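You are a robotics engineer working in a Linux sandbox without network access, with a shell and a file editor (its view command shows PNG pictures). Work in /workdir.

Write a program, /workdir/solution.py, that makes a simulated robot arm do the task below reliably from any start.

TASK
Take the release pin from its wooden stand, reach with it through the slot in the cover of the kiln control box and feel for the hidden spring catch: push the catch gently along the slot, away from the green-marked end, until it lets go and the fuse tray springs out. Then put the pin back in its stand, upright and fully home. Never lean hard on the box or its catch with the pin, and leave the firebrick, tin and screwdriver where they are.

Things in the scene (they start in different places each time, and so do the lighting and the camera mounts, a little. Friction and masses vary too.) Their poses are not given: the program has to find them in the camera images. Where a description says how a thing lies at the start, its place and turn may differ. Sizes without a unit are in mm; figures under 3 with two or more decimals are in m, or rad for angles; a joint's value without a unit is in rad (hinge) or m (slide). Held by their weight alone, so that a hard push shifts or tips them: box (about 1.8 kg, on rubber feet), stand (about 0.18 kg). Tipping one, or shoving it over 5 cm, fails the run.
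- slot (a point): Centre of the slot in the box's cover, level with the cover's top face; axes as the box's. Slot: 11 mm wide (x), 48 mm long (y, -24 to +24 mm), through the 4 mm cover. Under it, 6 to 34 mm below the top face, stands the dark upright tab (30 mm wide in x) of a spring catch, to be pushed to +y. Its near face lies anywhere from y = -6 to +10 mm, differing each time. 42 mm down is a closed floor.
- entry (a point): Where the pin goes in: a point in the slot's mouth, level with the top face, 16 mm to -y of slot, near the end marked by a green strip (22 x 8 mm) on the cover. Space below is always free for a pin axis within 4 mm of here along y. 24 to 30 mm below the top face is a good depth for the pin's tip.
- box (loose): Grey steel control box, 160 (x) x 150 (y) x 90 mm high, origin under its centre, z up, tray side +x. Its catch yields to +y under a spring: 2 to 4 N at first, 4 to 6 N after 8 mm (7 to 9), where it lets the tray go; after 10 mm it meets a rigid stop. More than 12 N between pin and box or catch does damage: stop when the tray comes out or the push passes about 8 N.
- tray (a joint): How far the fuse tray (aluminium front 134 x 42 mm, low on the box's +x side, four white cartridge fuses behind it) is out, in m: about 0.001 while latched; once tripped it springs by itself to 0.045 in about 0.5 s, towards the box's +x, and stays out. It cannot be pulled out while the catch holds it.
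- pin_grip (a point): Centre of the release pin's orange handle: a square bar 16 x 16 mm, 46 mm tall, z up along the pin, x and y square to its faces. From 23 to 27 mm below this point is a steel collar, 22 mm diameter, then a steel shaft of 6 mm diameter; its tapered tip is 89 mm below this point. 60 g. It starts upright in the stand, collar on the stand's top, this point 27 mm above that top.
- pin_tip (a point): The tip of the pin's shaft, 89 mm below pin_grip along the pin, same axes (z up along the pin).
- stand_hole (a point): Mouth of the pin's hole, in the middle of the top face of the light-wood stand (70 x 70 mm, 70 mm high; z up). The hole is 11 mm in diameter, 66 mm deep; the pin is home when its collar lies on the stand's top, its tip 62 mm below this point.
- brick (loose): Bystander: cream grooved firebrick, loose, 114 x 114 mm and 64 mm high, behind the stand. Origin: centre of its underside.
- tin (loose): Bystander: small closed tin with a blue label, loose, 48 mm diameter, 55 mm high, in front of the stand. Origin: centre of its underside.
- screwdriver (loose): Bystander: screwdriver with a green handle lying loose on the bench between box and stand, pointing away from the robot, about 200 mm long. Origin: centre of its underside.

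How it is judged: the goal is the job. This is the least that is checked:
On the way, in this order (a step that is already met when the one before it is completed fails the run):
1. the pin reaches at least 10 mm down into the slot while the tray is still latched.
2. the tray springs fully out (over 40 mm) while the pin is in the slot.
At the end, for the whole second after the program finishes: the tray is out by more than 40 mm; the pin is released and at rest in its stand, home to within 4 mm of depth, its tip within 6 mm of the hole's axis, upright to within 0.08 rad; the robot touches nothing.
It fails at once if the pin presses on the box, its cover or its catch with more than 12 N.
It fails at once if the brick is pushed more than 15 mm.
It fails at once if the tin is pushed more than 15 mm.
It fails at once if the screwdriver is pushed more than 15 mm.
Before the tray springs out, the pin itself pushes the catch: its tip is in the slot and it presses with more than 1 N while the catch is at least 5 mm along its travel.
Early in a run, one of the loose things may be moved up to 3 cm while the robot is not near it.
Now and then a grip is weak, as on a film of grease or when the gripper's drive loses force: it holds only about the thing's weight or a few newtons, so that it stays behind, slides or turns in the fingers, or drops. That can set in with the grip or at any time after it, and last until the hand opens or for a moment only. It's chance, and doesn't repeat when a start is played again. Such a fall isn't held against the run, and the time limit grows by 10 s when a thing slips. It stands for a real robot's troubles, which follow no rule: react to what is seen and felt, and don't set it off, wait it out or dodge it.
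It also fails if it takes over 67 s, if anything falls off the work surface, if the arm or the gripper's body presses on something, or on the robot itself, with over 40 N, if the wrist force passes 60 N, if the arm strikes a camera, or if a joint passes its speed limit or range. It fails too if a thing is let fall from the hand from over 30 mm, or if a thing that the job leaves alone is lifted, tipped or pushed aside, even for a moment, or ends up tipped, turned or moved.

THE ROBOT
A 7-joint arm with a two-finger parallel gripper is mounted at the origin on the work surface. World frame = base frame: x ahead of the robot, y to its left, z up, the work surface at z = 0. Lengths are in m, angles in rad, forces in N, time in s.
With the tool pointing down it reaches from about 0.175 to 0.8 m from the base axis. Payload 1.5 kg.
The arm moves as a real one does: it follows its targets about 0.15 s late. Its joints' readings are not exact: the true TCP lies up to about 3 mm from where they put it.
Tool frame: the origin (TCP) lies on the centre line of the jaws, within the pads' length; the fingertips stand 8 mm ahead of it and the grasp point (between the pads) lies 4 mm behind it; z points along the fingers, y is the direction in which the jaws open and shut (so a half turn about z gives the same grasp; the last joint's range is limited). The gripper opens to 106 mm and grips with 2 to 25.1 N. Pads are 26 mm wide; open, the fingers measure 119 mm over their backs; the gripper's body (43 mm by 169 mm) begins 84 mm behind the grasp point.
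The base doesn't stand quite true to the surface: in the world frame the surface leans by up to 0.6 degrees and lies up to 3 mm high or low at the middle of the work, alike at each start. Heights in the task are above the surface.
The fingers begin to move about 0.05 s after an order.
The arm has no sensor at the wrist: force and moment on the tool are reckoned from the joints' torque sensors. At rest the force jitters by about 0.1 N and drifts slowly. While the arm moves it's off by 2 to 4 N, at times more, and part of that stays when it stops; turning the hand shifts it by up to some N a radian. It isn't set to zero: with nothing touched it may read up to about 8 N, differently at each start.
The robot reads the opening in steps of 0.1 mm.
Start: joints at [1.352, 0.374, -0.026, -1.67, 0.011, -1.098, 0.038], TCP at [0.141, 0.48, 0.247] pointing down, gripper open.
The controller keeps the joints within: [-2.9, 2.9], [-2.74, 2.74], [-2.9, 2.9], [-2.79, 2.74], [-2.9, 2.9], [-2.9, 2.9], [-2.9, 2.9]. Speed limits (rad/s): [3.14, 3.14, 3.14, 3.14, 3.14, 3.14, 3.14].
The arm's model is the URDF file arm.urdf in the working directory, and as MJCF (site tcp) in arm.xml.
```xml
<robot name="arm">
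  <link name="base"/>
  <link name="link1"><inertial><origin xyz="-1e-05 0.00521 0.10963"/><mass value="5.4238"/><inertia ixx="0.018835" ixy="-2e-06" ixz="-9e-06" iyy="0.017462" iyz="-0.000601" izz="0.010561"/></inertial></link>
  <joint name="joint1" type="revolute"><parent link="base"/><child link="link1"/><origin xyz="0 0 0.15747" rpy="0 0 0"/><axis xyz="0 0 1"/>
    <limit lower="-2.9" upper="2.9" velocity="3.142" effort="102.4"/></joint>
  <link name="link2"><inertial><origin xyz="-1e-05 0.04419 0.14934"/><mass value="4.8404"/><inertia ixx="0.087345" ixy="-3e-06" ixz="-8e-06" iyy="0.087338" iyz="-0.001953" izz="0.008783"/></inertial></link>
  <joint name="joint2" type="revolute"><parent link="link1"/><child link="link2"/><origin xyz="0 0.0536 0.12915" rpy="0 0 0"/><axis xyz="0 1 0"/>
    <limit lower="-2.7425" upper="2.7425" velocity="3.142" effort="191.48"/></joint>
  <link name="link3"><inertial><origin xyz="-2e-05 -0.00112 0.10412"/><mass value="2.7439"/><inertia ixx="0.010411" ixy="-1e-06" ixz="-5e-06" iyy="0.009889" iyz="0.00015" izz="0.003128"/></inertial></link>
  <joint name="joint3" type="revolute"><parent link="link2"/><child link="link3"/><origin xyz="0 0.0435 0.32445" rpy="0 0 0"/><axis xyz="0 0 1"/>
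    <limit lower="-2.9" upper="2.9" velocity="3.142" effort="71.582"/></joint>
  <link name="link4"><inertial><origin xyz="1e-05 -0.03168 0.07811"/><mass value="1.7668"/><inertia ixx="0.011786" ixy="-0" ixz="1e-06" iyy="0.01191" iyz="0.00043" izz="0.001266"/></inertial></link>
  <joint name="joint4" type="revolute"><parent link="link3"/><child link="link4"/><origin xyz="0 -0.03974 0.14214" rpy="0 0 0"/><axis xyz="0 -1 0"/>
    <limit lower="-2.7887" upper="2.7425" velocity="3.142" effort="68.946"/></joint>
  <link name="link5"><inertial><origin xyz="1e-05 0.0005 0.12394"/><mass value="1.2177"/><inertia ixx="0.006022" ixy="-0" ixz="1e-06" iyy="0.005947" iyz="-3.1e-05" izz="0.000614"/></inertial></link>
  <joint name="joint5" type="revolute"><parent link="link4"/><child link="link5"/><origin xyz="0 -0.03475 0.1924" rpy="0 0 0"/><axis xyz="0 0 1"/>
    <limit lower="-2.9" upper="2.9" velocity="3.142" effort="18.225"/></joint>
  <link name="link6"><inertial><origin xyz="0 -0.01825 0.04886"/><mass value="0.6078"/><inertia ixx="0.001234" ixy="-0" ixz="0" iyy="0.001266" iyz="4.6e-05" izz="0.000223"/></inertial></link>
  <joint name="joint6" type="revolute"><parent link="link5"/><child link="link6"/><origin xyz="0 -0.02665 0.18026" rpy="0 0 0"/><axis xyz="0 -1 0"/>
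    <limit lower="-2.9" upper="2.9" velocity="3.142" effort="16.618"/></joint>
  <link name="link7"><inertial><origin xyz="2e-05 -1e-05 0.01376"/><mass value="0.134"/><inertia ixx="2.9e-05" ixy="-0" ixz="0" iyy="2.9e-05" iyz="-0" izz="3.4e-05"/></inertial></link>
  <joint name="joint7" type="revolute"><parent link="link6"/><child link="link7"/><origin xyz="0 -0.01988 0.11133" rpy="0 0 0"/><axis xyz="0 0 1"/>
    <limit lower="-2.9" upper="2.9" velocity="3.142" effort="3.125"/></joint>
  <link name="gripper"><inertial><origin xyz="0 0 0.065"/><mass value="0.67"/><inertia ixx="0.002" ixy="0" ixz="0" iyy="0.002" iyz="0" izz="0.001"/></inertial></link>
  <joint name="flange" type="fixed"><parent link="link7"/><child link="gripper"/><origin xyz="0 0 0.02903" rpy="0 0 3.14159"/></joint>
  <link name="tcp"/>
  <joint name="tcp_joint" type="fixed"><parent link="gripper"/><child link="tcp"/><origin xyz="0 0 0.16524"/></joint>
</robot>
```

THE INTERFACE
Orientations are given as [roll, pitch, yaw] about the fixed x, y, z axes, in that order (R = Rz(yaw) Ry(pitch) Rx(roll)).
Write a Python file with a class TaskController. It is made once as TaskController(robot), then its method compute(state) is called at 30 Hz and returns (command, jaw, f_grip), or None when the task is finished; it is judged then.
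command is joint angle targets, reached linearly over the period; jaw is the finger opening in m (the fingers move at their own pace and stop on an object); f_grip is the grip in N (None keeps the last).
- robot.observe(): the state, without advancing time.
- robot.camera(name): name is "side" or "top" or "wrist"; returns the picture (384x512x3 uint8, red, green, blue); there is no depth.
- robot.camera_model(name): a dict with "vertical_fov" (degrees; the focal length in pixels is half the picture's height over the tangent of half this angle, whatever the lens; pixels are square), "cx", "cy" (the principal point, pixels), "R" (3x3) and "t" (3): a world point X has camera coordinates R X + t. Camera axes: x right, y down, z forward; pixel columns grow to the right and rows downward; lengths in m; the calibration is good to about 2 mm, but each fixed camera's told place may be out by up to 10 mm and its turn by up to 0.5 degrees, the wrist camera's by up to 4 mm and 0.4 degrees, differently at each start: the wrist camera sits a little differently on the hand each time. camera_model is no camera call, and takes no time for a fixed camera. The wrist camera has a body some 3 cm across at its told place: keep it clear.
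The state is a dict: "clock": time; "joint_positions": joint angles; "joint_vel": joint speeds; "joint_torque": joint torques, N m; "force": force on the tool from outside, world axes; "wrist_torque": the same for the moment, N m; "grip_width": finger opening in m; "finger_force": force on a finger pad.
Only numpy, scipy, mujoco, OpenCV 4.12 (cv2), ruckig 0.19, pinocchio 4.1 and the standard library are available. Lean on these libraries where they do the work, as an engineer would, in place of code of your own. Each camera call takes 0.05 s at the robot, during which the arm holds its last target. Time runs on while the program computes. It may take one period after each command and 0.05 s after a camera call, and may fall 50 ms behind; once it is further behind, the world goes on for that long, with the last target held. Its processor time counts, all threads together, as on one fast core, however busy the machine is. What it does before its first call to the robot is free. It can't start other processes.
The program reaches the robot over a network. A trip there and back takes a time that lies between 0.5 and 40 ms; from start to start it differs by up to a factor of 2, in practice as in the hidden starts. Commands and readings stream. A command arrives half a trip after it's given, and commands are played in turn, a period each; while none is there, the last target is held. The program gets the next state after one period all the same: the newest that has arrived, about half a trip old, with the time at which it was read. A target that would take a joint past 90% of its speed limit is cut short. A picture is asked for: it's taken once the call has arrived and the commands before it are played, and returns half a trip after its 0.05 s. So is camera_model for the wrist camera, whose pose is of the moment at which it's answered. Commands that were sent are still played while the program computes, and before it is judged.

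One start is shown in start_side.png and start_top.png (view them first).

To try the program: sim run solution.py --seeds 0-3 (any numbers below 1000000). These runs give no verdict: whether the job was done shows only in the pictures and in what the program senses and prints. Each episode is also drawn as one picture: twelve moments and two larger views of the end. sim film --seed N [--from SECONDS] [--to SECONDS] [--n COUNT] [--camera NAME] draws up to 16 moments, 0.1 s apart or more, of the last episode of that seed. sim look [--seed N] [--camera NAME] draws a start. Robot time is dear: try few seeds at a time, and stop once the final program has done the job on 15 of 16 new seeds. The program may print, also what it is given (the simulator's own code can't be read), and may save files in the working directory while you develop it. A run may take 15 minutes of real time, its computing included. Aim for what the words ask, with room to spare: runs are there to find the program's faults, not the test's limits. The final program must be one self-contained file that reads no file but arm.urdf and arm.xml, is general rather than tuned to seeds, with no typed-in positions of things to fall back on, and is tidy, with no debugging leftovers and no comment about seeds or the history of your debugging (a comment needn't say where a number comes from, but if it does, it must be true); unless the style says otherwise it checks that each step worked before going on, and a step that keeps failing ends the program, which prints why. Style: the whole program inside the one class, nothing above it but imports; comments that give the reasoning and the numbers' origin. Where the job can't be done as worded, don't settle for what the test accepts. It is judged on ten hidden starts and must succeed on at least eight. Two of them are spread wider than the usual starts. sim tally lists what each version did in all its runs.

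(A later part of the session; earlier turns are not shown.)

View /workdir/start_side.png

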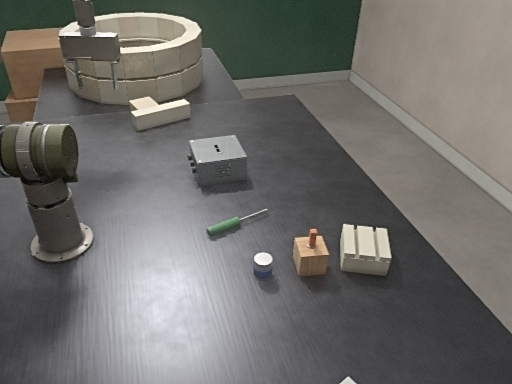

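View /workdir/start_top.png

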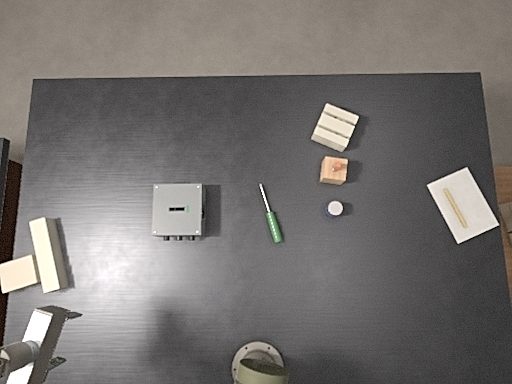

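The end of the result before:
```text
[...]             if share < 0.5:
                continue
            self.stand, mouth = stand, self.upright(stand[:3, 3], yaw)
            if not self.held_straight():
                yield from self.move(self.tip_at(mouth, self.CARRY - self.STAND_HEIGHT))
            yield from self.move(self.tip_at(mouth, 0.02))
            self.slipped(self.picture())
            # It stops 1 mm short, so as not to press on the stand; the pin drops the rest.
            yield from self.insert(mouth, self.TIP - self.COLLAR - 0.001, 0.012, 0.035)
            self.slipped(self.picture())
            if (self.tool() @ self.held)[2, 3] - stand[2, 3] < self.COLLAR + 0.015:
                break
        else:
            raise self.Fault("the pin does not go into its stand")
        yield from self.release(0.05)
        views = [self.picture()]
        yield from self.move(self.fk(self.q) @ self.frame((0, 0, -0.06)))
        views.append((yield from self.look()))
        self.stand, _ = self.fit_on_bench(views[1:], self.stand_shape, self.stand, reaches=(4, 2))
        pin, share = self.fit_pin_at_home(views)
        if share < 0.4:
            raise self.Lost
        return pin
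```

```bash
cd /workdir; cat > dev/e8.py <<'E'
import sys; sys.path.insert(0,'dev'); import ed; from ed import *
load()
rep('''        ends = np.int_(np.round(self.expected_rows(self.held) + self.row_bias))
''','''        expected = self.expected_rows(self.held) + self.row_bias
        ends = np.int_(np.round(expected))
''')
rep('''< 20:
                raise self.Lost
''','''< 20:
                return expected  # the jaws still feel the pin, and a bad picture is no reason to drop it
''')
ed.s=ed.s.replace("yield from self.rise(self.CARRY + self.TIP - self.BITE)","yield from self.lift()")
rep('''    def step(self, shift):''','''    def lift(self):
        """Straight up to the height at which the pin is carried."""
        yield from self.rise(self.CARRY + self.TIP - self.BITE)

    def step(self, shift):''')
rep('''        pin, share = max((self.fit(views, [(self.handle, colour)], poses[error.argmin()], (0.005,) * 3 + (0.3,) * 3, (5, 3, 2))
                          for colour in ("orange", "wood")), key=lambda fit: fit[1])
''','''        fits = [self.fit(views, [(self.handle, colour)], poses[error.argmin()], (0.005,) * 3 + (0.3,) * 3, (5, 3, 2))
                for colour in ("orange", "wood")]
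        pin, share = max(fits, key=lambda fit: fit[1])
''')
rep('''                return q if np.all(np.abs(q) < self.JOINT_RANGE) and q[3] < -0.25 else None
''','''                elbow_bent = q[3] < -0.25  # a straight elbow is singular
                return q if elbow_bent and np.all(np.abs(q) < self.JOINT_RANGE) else None
''')
rep("it reads 0.04 or more of its brightness, wood 0.01 or less.","it reads about 0.06 of its brightness, wood about zero.")
rep("makes 3 mm/s and halts within about 1.5 mm of the release.","makes about 3 mm/s: seeing the tray and halting takes some 1.5 mm.")
rep('''            for limit in (7.5, 8.5):
''','''            # About the task's 8 N; the reading wanders by some 2 N, so a second push may go higher.
            for limit in (7.5, 8.5):
''')
rep('''                    yield from self.step(-0.001 * along)
''','''                    yield from self.step(-0.001 * along)  # eases off while the tray runs out
''')
rep('''        self.held = None            # the pin's pose in the tool frame, while it is held
        self.held_width = 0.0       # the finger opening just after the grasp
        self.row_bias = np.zeros(2)  # seen''','''        self.held = None             # the pin's pose in the tool frame, while it is held
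        self.held_width = 0.0        # the finger opening just after the grasp
        self.row_bias = np.zeros(2)  # seen''')
rep("self.last_seen = None       #","self.last_seen = None        #")
rep("# where the hand last had the pin","# where the pin was last seen or held")
save()
E
python dev/e8.py; awk 'length>120' solution.py; sed -n '95,/the pin in the hand/p' solution.py | grep -n "TODO\|print(" ; sim run solution.py --seeds 1000-1015
```

```text
seed 1000: ran (34.78 s, 0.05 s of it while the program computed)
  peaks (forces smoothed over 0.04 s; joint_speed as a share of its limit): {'wrist_N': 3.92, 'joint_speed': 0.64}
  printed:
      7.7 s  The grip does not hold: taking the pin again.
     24.5 s  The tray is out.
     33.5 s  Done: the tray is out and the pin is home.
seed 1001: ran (33.12 s, 0.05 s of it while the program computed)
  peaks (forces smoothed over 0.04 s; joint_speed as a share of its limit): {'wrist_N': 3.78, 'joint_speed': 0.62}
  printed:
     23.2 s  The tray is out.
     31.8 s  Done: the tray is out and the pin is home.
seed 1002: ran (34.32 s, 0.05 s of it while the program computed)
  peaks (forces smoothed over 0.04 s; joint_speed as a share of its limit): {'wrist_N': 3.91, 'joint_speed': 0.63}
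  printed:
     24.2 s  The tray is out.
     33.0 s  Done: the tray is out and the pin is home.
seed 1003: ran (34.31 s, 0.05 s of it while the program computed)
  peaks (forces smoothed over 0.04 s; joint_speed as a share of its limit): {'wrist_N': 3.99, 'joint_speed': 0.62}
  printed:
     10.4 s  The pin has moved in the fingers.
     24.5 s  The tray is out.
     33.0 s  Done: the tray is out and the pin is home.
seed 1004: ran (35.04 s, 0.05 s of it while the program computed)
  peaks (forces smoothed over 0.04 s; joint_speed as a share of its limit): {'wrist_N': 3.98, 'joint_speed': 0.63}
  printed:
     25.2 s  The tray is out.
     33.7 s  Done: the tray is out and the pin is home.
seed 1005: ran (34.93 s, 0.05 s of it while the program computed)
  peaks (forces smoothed over 0.04 s; joint_speed as a share of its limit): {'wrist_N': 3.99, 'joint_speed': 0.64}
  printed:
     25.2 s  The tray is out.
     33.6 s  Done: the tray is out and the pin is home.
seed 1006: ran (31.62 s, 0.05 s of it while the program computed)
  peaks (forces smoothed over 0.04 s; joint_speed as a share of its limit): {'wrist_N': 3.89, 'joint_speed': 0.62}
  printed:
     21.8 s  The tray is out.
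     30.3 s  Done: the tray is out and the pin is home.
seed 1007: ran (34.73 s, 0.06 s of it while the program computed)
  peaks (forces smoothed over 0.04 s; joint_speed as a share of its limit): {'wrist_N': 3.92, 'joint_speed': 0.64}
  printed:
     24.7 s  The tray is out.
     33.4 s  Done: the tray is out and the pin is home.
seed 1008: ran (31.46 s)
  peaks (forces smoothed over 0.04 s; joint_speed as a share of its limit): {'wrist_N': 3.82, 'joint_speed': 0.63}
  printed:
     21.6 s  The tray is out.
     30.1 s  Done: the tray is out and the pin is home.
seed 1009: ran (35.08 s, 0.05 s of it while the program computed)
  peaks (forces smoothed over 0.04 s; joint_speed as a share of its limit): {'wrist_N': 4.06, 'joint_speed': 0.63}
  printed:
     25.4 s  The tray is out.
     33.8 s  Done: the tray is out and the pin is home.
seed 1010: ran (32.96 s, 0.06 s of it while the program computed)
  peaks (forces smoothed over 0.04 s; joint_speed as a share of its limit): {'wrist_N': 3.78, 'joint_speed': 0.63}
  printed:
     22.9 s  The tray is out.
     31.6 s  Done: the tray is out and the pin is home.
seed 1011: ran (34.03 s, 0.06 s of it while the program computed)
  peaks (forces smoothed over 0.04 s; joint_speed as a share of its limit): {'wrist_N': 3.94, 'joint_speed': 0.64}
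  printed:
     23.9 s  The tray is out.
     32.7 s  Done: the tray is out and the pin is home.
seed 1012: ran (32.5 s, 0.05 s of it while the program computed)
  peaks (forces smoothed over 0.04 s; joint_speed as a share of its limit): {'wrist_N': 4.22, 'joint_speed': 0.62}
  printed:
     22.6 s  The tray is out.
     31.2 s  Done: the tray is out and the pin is home.
seed 1013: ran (36.28 s)
  peaks (forces smoothed over 0.04 s; joint_speed as a share of its limit): {'wrist_N': 3.95, 'joint_speed': 0.63}
  printed:
     12.0 s  The pin has moved in the fingers.
     26.3 s  The tray is out.
     35.0 s  Done: the tray is out and the pin is home.
seed 1014: ran (34.42 s, 0.05 s of it while the program computed)
  peaks (forces smoothed over 0.04 s; joint_speed as a share of its limit): {'wrist_N': 3.9, 'joint_speed': 0.63}
  printed:
     24.4 s  The tray is out.
     33.1 s  Done: the tray is out and the pin is home.
seed 1015: ran (32.73 s, 0.05 s of it while the program computed)
  peaks (forces smoothed over 0.04 s; joint_speed as a share of its limit): {'wrist_N': 3.9, 'joint_speed': 0.63}
  printed:
     22.4 s  The tray is out.
     31.4 s  Done: the tray is out and the pin is home.
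seed 1000 drawn, picture: /workdir/pics/film_51_1000.png
seed 1001 drawn, picture: /workdir/pics/film_51_1001.png
seed 1002 drawn, picture: /workdir/pics/film_51_1002.png
seed 1003 drawn, picture: /workdir/pics/film_51_1003.png
seed 1004 drawn, picture: /workdir/pics/film_51_1004.png
seed 1005 drawn, picture: /workdir/pics/film_51_1005.png
seed 1006 drawn, picture: /workdir/pics/film_51_1006.png
seed 1007 drawn, picture: /workdir/pics/film_51_1007.png
seed 1008 drawn, picture: /workdir/pics/film_51_1008.png
seed 1009 drawn, picture: /workdir/pics/film_51_1009.png
seed 1010 drawn, picture: /workdir/pics/film_51_1010.png
seed 1011 drawn, picture: /workdir/pics/film_51_1011.png
seed 1012 drawn, picture: /workdir/pics/film_51_1012.png
seed 1013 drawn, picture: /workdir/pics/film_51_1013.png
seed 1014 drawn, picture: /workdir/pics/film_51_1014.png
seed 1015 drawn, picture: /workdir/pics/film_51_1015.png
16 run
```

```bash
cd /workdir; python - <<'E'
import cv2,numpy as np
T=[]
for s in range(1000,1016):
    f=cv2.imread(f'pics/film_51_{s}.png')
    a=cv2.resize(f[0:225,0:300][40:190,80:280],(240,180)); b=cv2.resize(f[450:675,900:1200][40:190,80:280],(240,180))
    w=cv2.resize(f[800:1025,150:450],(240,180)); t=cv2.resize(f[740:1010,720:1080],(240,180))
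    T.append(np.vstack([np.hstack([a,b]),np.hstack([w,t])]))
cv2.imwrite('m.png',np.vstack([np.hstack(T[i:i+4]) for i in range(0,16,4)]))
E
sim film --seed 1003 --from 7.5 --to 12 --n 8 --camera wrist; sim film --seed 1013 --from 8 --to 13.5 --n 8 --camera wrist; python - <<'E'
import cv2,numpy as np,glob
cv2.imwrite('/workdir/m2.png',np.vstack([cv2.imread(glob.glob(f'/workdir/pics/part_*_{s}.png')[0]) for s in (1003,1013)]))
E
sim tally | tail -30
```

View /workdir/m.png

View /workdir/m2.png

```text
picture: /workdir/pics/part_1_1003.png
picture: /workdir/pics/part_2_1013.png
versions 1-10: 19 runs
version 11, dev/run.py: 1 runs, on seeds 15; peak wrist force 4 N, highest fall 110 mm, largest shift of a thing to be left alone 0 mm
version 12, dev/run.py: 1 runs, on seeds 16; peak wrist force 4 N, highest fall 0 mm, largest shift of a thing to be left alone 0 mm
version 13, dev/run.py: 1 runs, on seeds 17; peak wrist force 4 N, highest fall 1 mm, largest shift of a thing to be left alone 0 mm
version 14, dev/run.py: 1 runs, on seeds 14; peak wrist force 9 N, highest fall 750 mm, largest shift of a thing to be left alone 0 mm
version 15, dev/run.py: 1 runs, on seeds 18; peak wrist force 6 N, highest fall 18 mm, largest shift of a thing to be left alone 0 mm
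version 16, dev/run.py: 1 runs, on seeds 19; peak wrist force 2 N, highest fall 92 mm, largest shift of a thing to be left alone 0 mm
version 17, dev/run.py: 1 runs, on seeds 20; peak wrist force 7 N, highest fall 5 mm, largest shift of a thing to be left alone 0 mm
version 18, dev/run.py: 6 runs, on seeds 21-26; peak wrist force 4 N, highest fall 0 mm, largest shift of a thing to be left alone 0 mm
version 19, dev/run.py: 1 runs, on seeds 27; peak wrist force 8 N, highest fall 145 mm, largest shift of a thing to be left alone 0 mm
version 20, dev/run.py: 1 runs, on seeds 28; peak wrist force 4 N, highest fall 50 mm, largest shift of a thing to be left alone 0 mm
version 21, dev/run.py: 1 runs, on seeds 29; peak wrist force 8 N, highest fall 321 mm, largest shift of a thing to be left alone 0 mm
version 22, solution.py as it stands: 16 runs, on seeds 1000-1015; peak wrist force 4 N, highest fall 1 mm, largest shift of a thing to be left alone 0 mm
```

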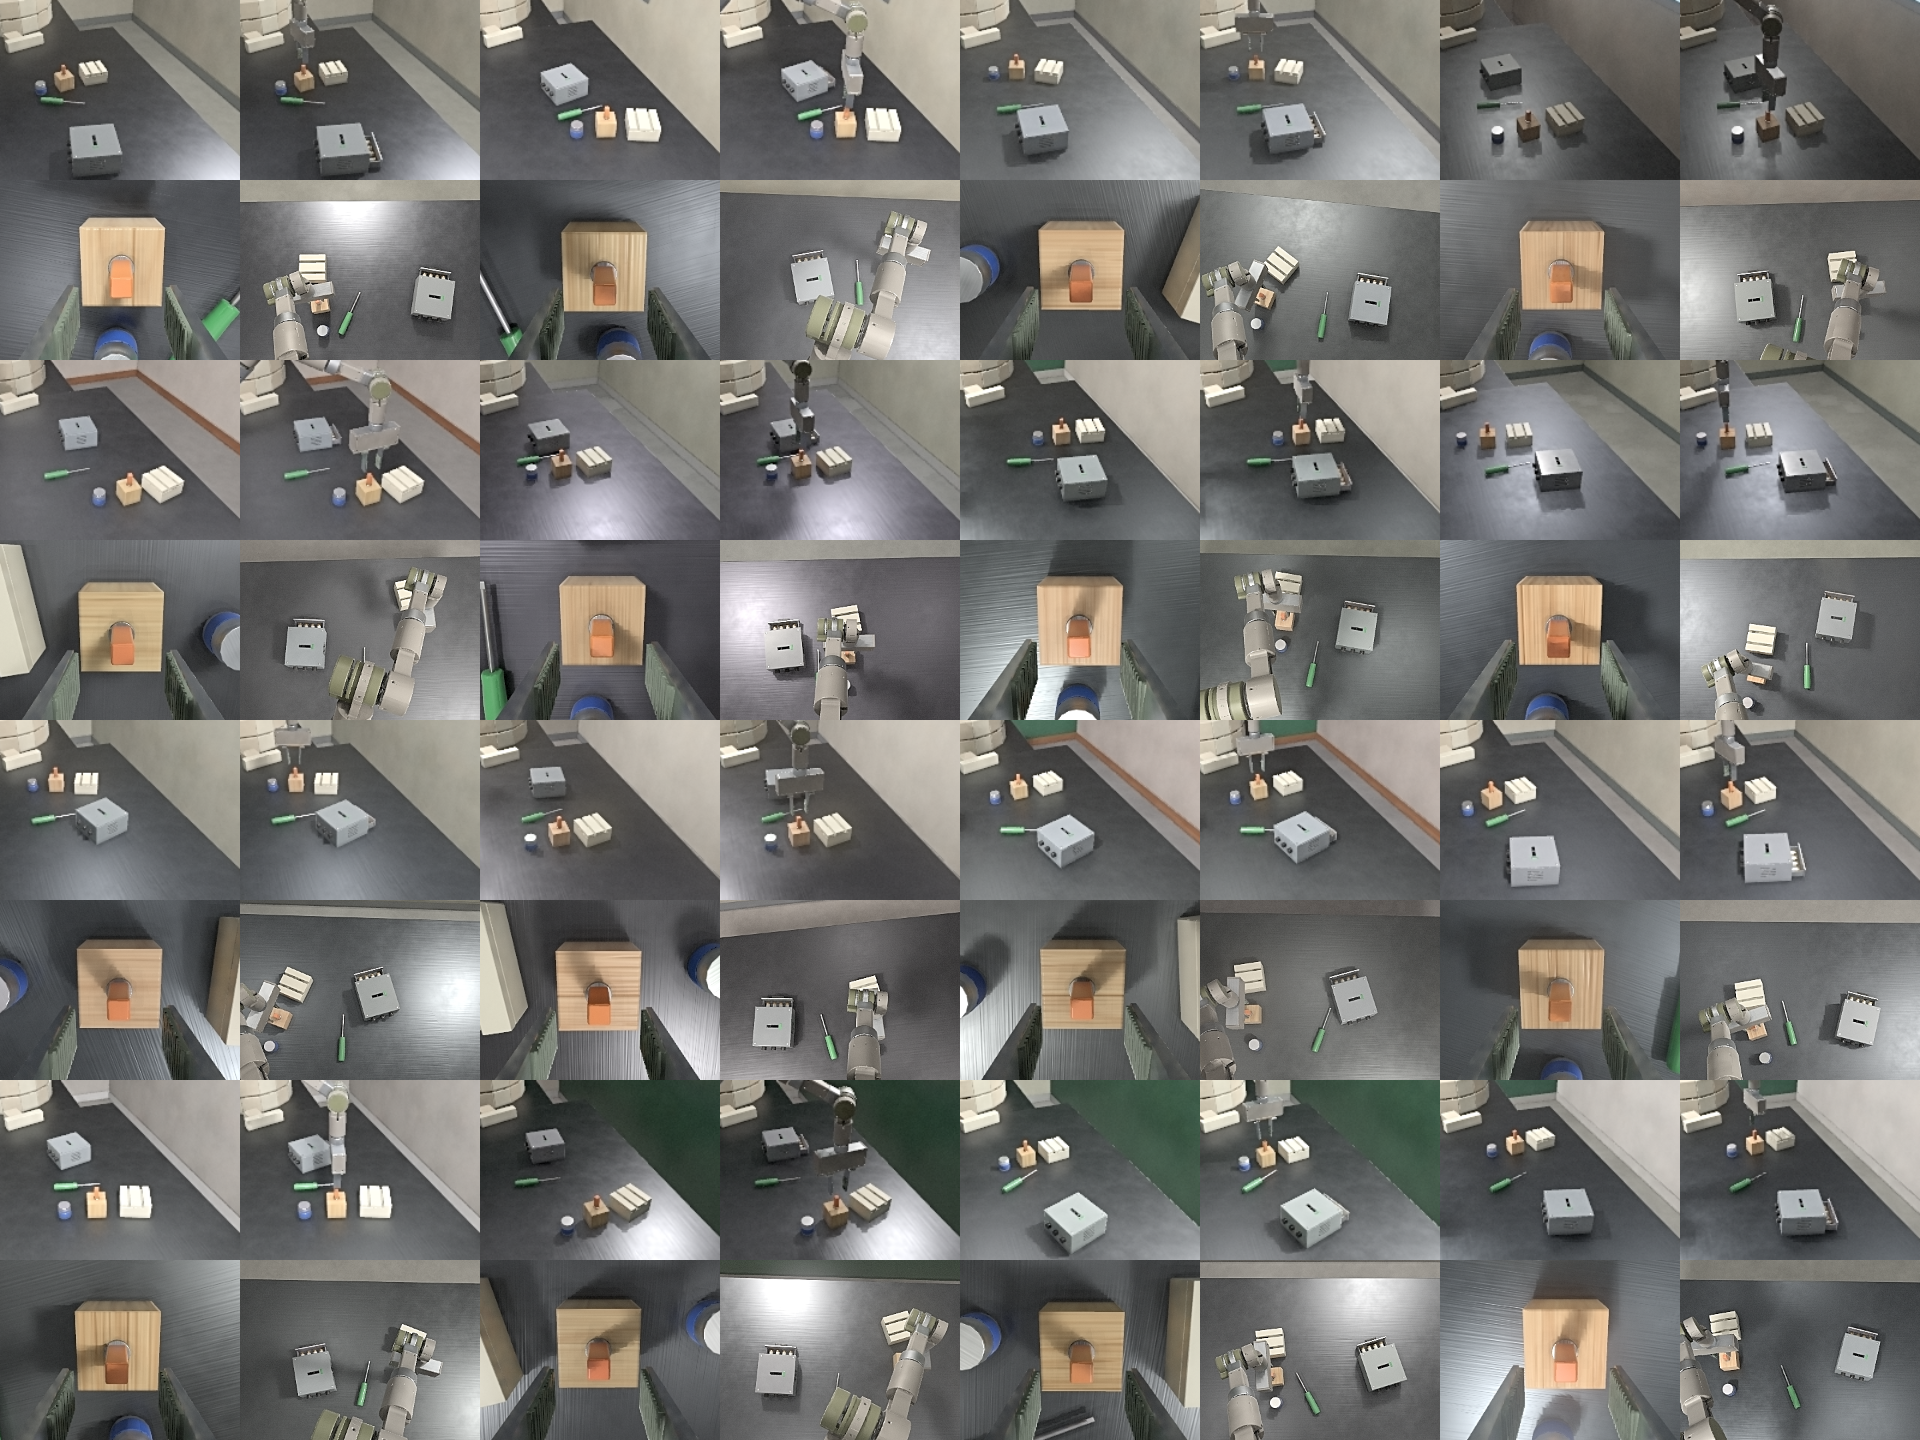

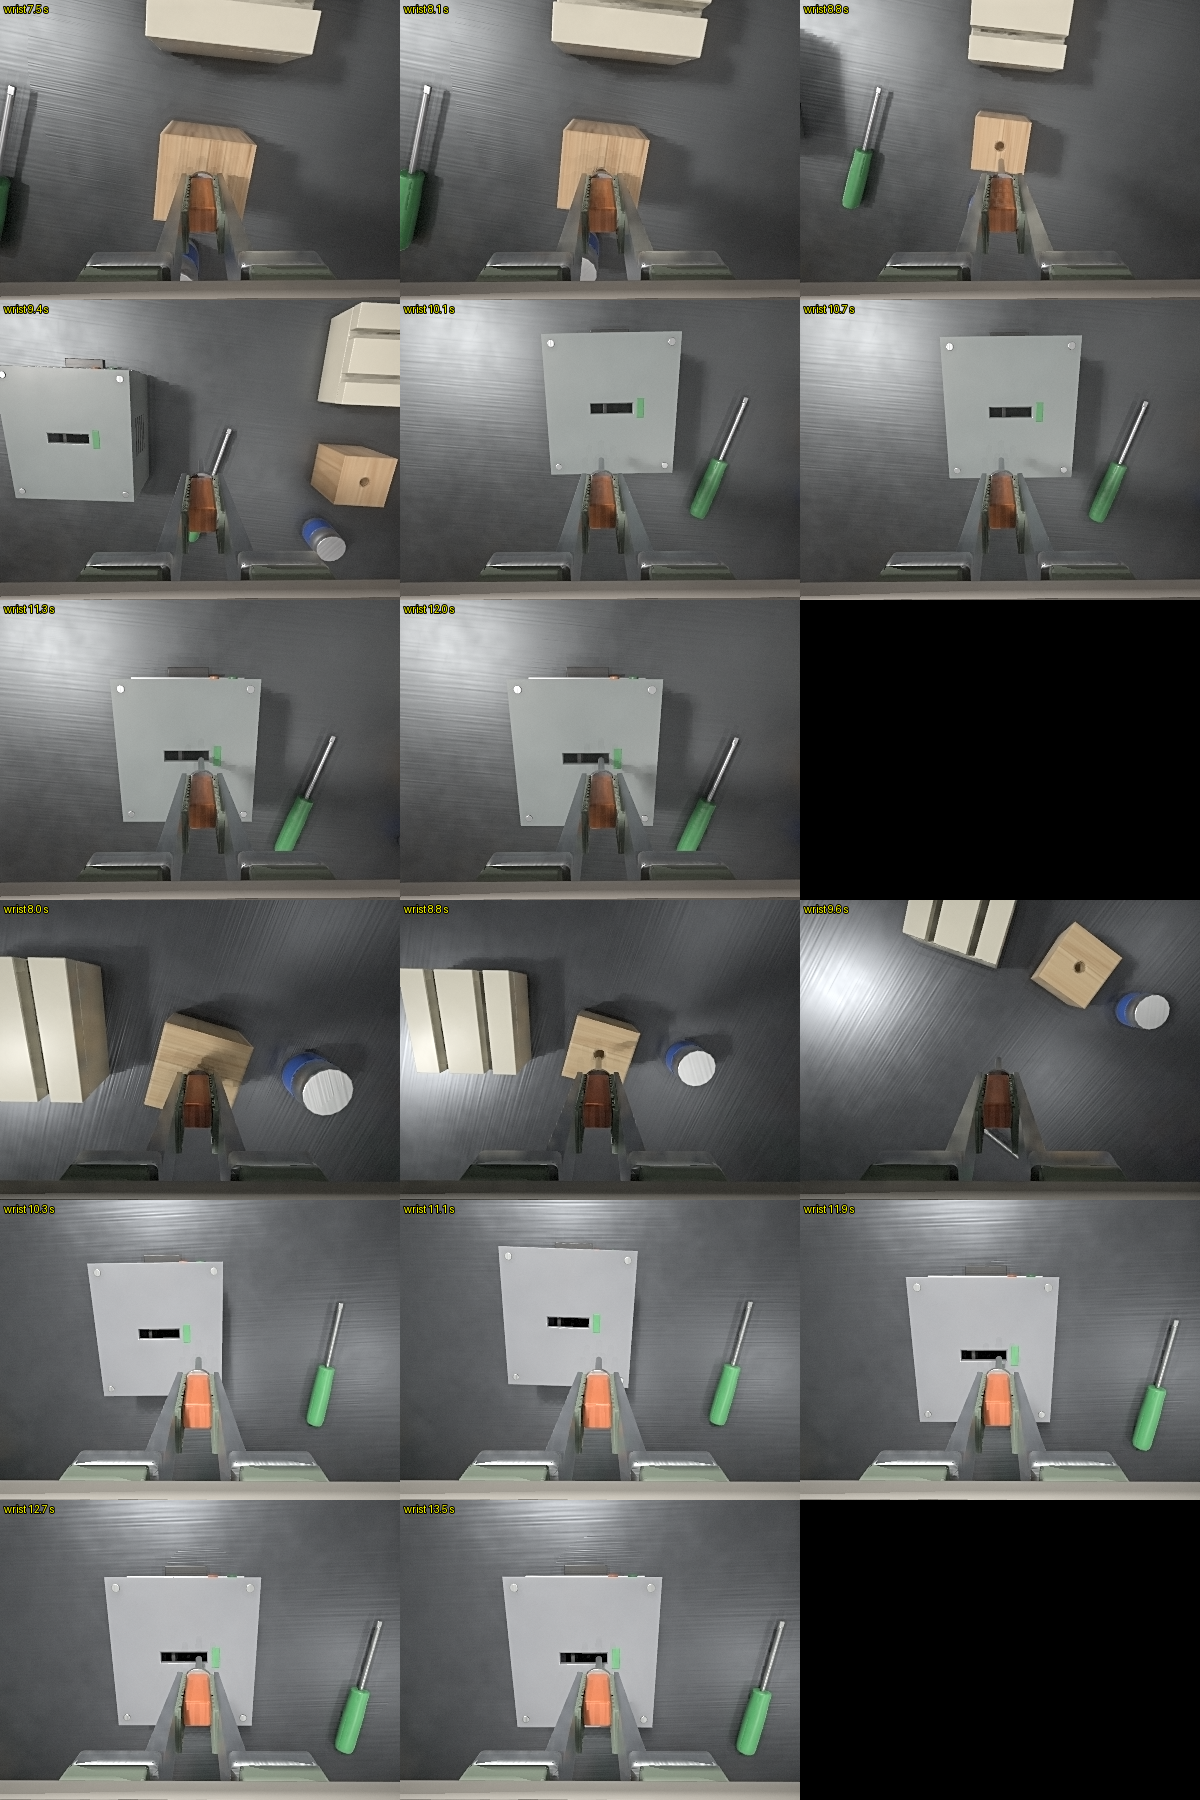

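```bash
cd /workdir; sim film --seed 14 --from 9.2 --to 10.7 --n 16 --camera top; sim film --seed 29 --from 27.6 --to 29.1 --n 16 --camera side; python - <<'E'
import cv2,numpy as np,glob
cv2.imwrite('/workdir/m2.png',np.vstack([cv2.imread(glob.glob(f'/workdir/pics/part_*_{s}.png')[0]) for s in (14,29)]))
E
sim tally dev/run.py | head -20
```

View /workdir/m2.png

```text
picture: /workdir/pics/part_3_14.png
picture: /workdir/pics/part_4_29.png
versions 1-10: 19 runs
version 11, dev/run.py: 1 runs, on seeds 15; peak wrist force 4 N, highest fall 110 mm, largest shift of a thing to be left alone 0 mm
version 12, dev/run.py: 1 runs, on seeds 16; peak wrist force 4 N, highest fall 0 mm, largest shift of a thing to be left alone 0 mm
version 13, dev/run.py: 1 runs, on seeds 17; peak wrist force 4 N, highest fall 1 mm, largest shift of a thing to be left alone 0 mm
version 14, dev/run.py: 1 runs, on seeds 14; peak wrist force 9 N, highest fall 750 mm, largest shift of a thing to be left alone 0 mm
version 15, dev/run.py: 1 runs, on seeds 18; peak wrist force 6 N, highest fall 18 mm, largest shift of a thing to be left alone 0 mm
version 16, dev/run.py: 1 runs, on seeds 19; peak wrist force 2 N, highest fall 92 mm, largest shift of a thing to be left alone 0 mm
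version 17, dev/run.py: 1 runs, on seeds 20; peak wrist force 7 N, highest fall 5 mm, largest shift of a thing to be left alone 0 mm
version 18, dev/run.py: 6 runs, on seeds 21-26; peak wrist force 4 N, highest fall 0 mm, largest shift of a thing to be left alone 0 mm
version 19, dev/run.py: 1 runs, on seeds 27; peak wrist force 8 N, highest fall 145 mm, largest shift of a thing to be left alone 0 mm
version 20, dev/run.py: 1 runs, on seeds 28; peak wrist force 4 N, highest fall 50 mm, largest shift of a thing to be left alone 0 mm
version 21, dev/run.py as it stands: 1 runs, on seeds 29; peak wrist force 8 N, highest fall 321 mm, largest shift of a thing to be left alone 0 mm
version 22, solution.py: 16 runs, on seeds 1000-1015; peak wrist force 4 N, highest fall 1 mm, largest shift of a thing to be left alone 0 mm
```

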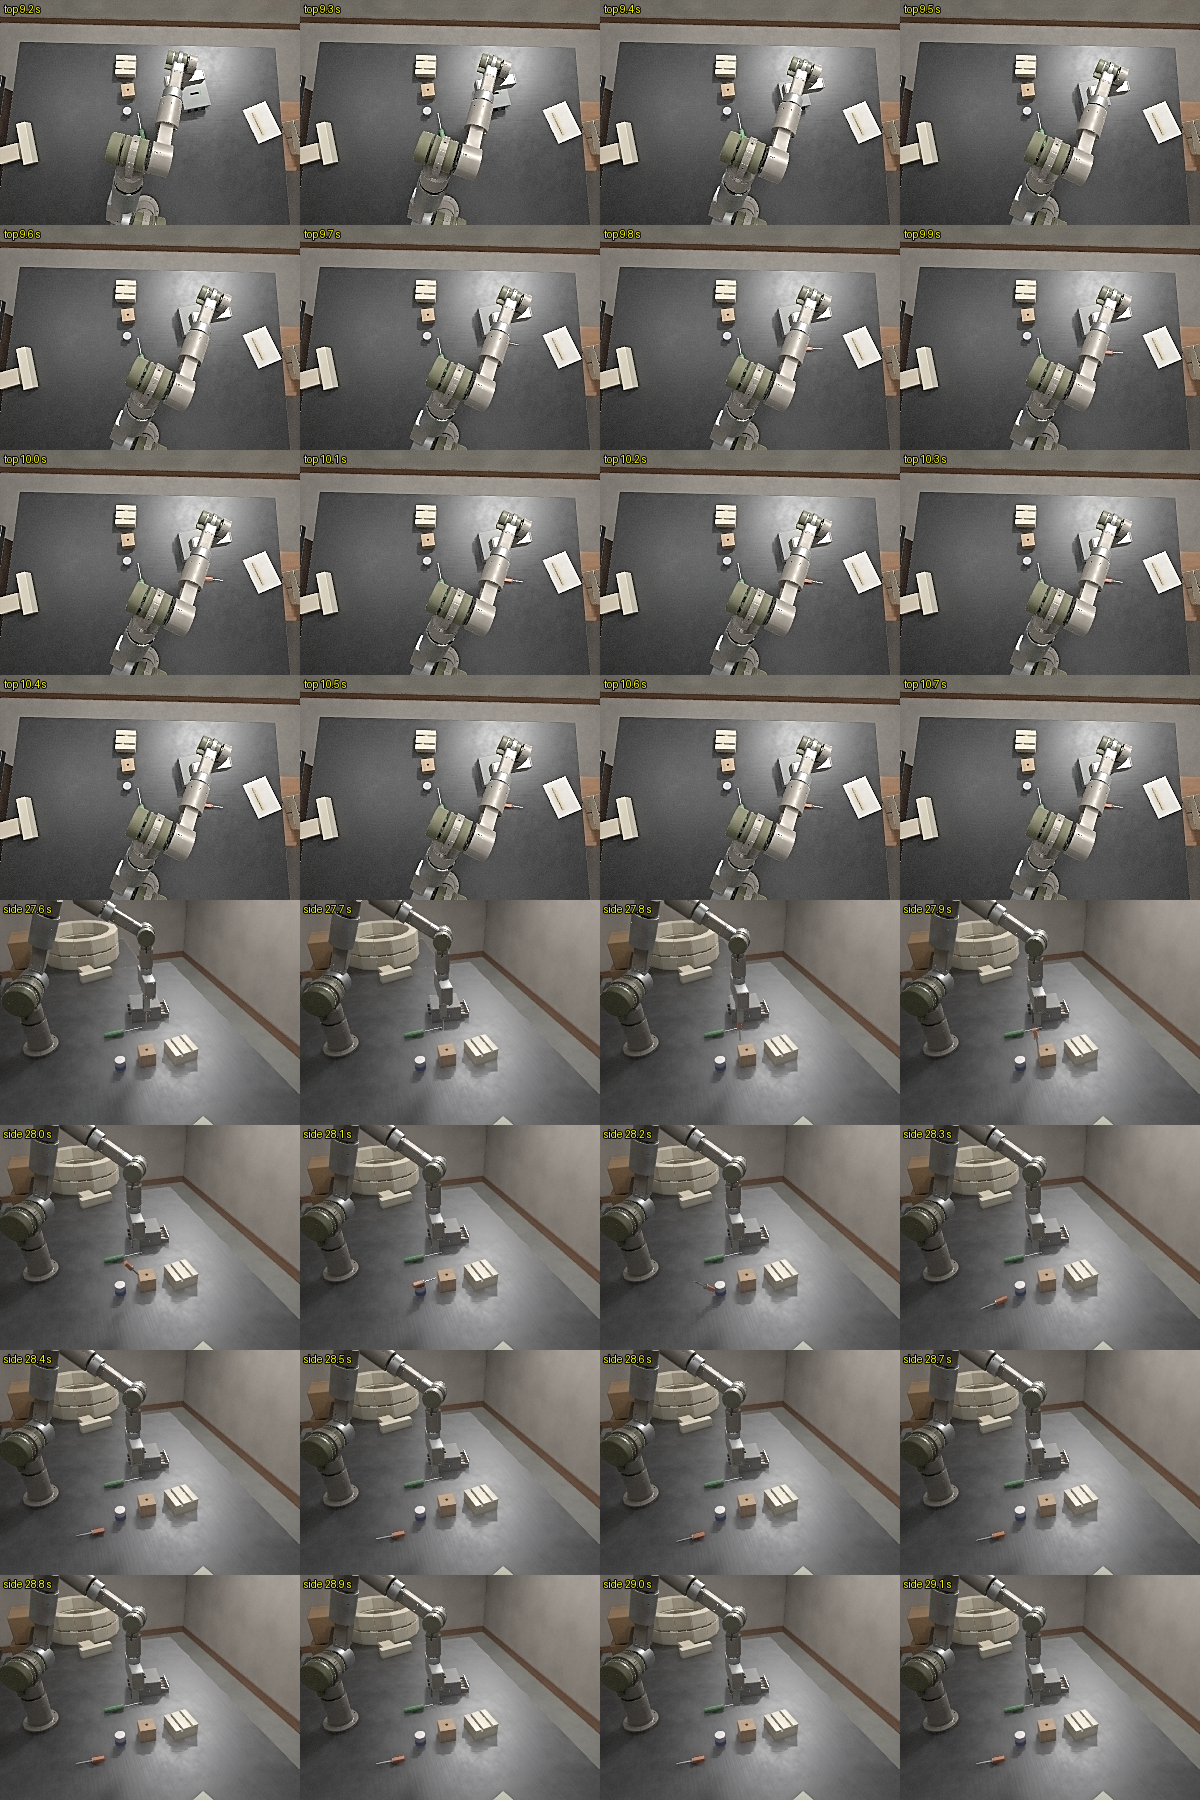

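```bash
cd /workdir; cp solution.py dev/validated.py; python - <<'E'
import sys,ast; sys.path.insert(0,'dev'); from ed import *
load()
rep('''        # Light and background alone shift a row by up to 1.5 pixels, or 4 if the pin is askew
        # and its collar mirrors the handle.
''','''        # Light and background alone usually shift a row by under 1.5 pixels, or up to 4 if the
        # pin is askew and its collar mirrors the handle.
''')
save()
print(ast.dump(ast.parse(open('solution.py').read()))==ast.dump(ast.parse(open('dev/validated.py').read())))
E
grep -n -i "seed\|debug\|pickle\|open(" solution.py; wc -l solution.py; rm -f m.png m2.png
```

```text
True
1006 solution.py
```

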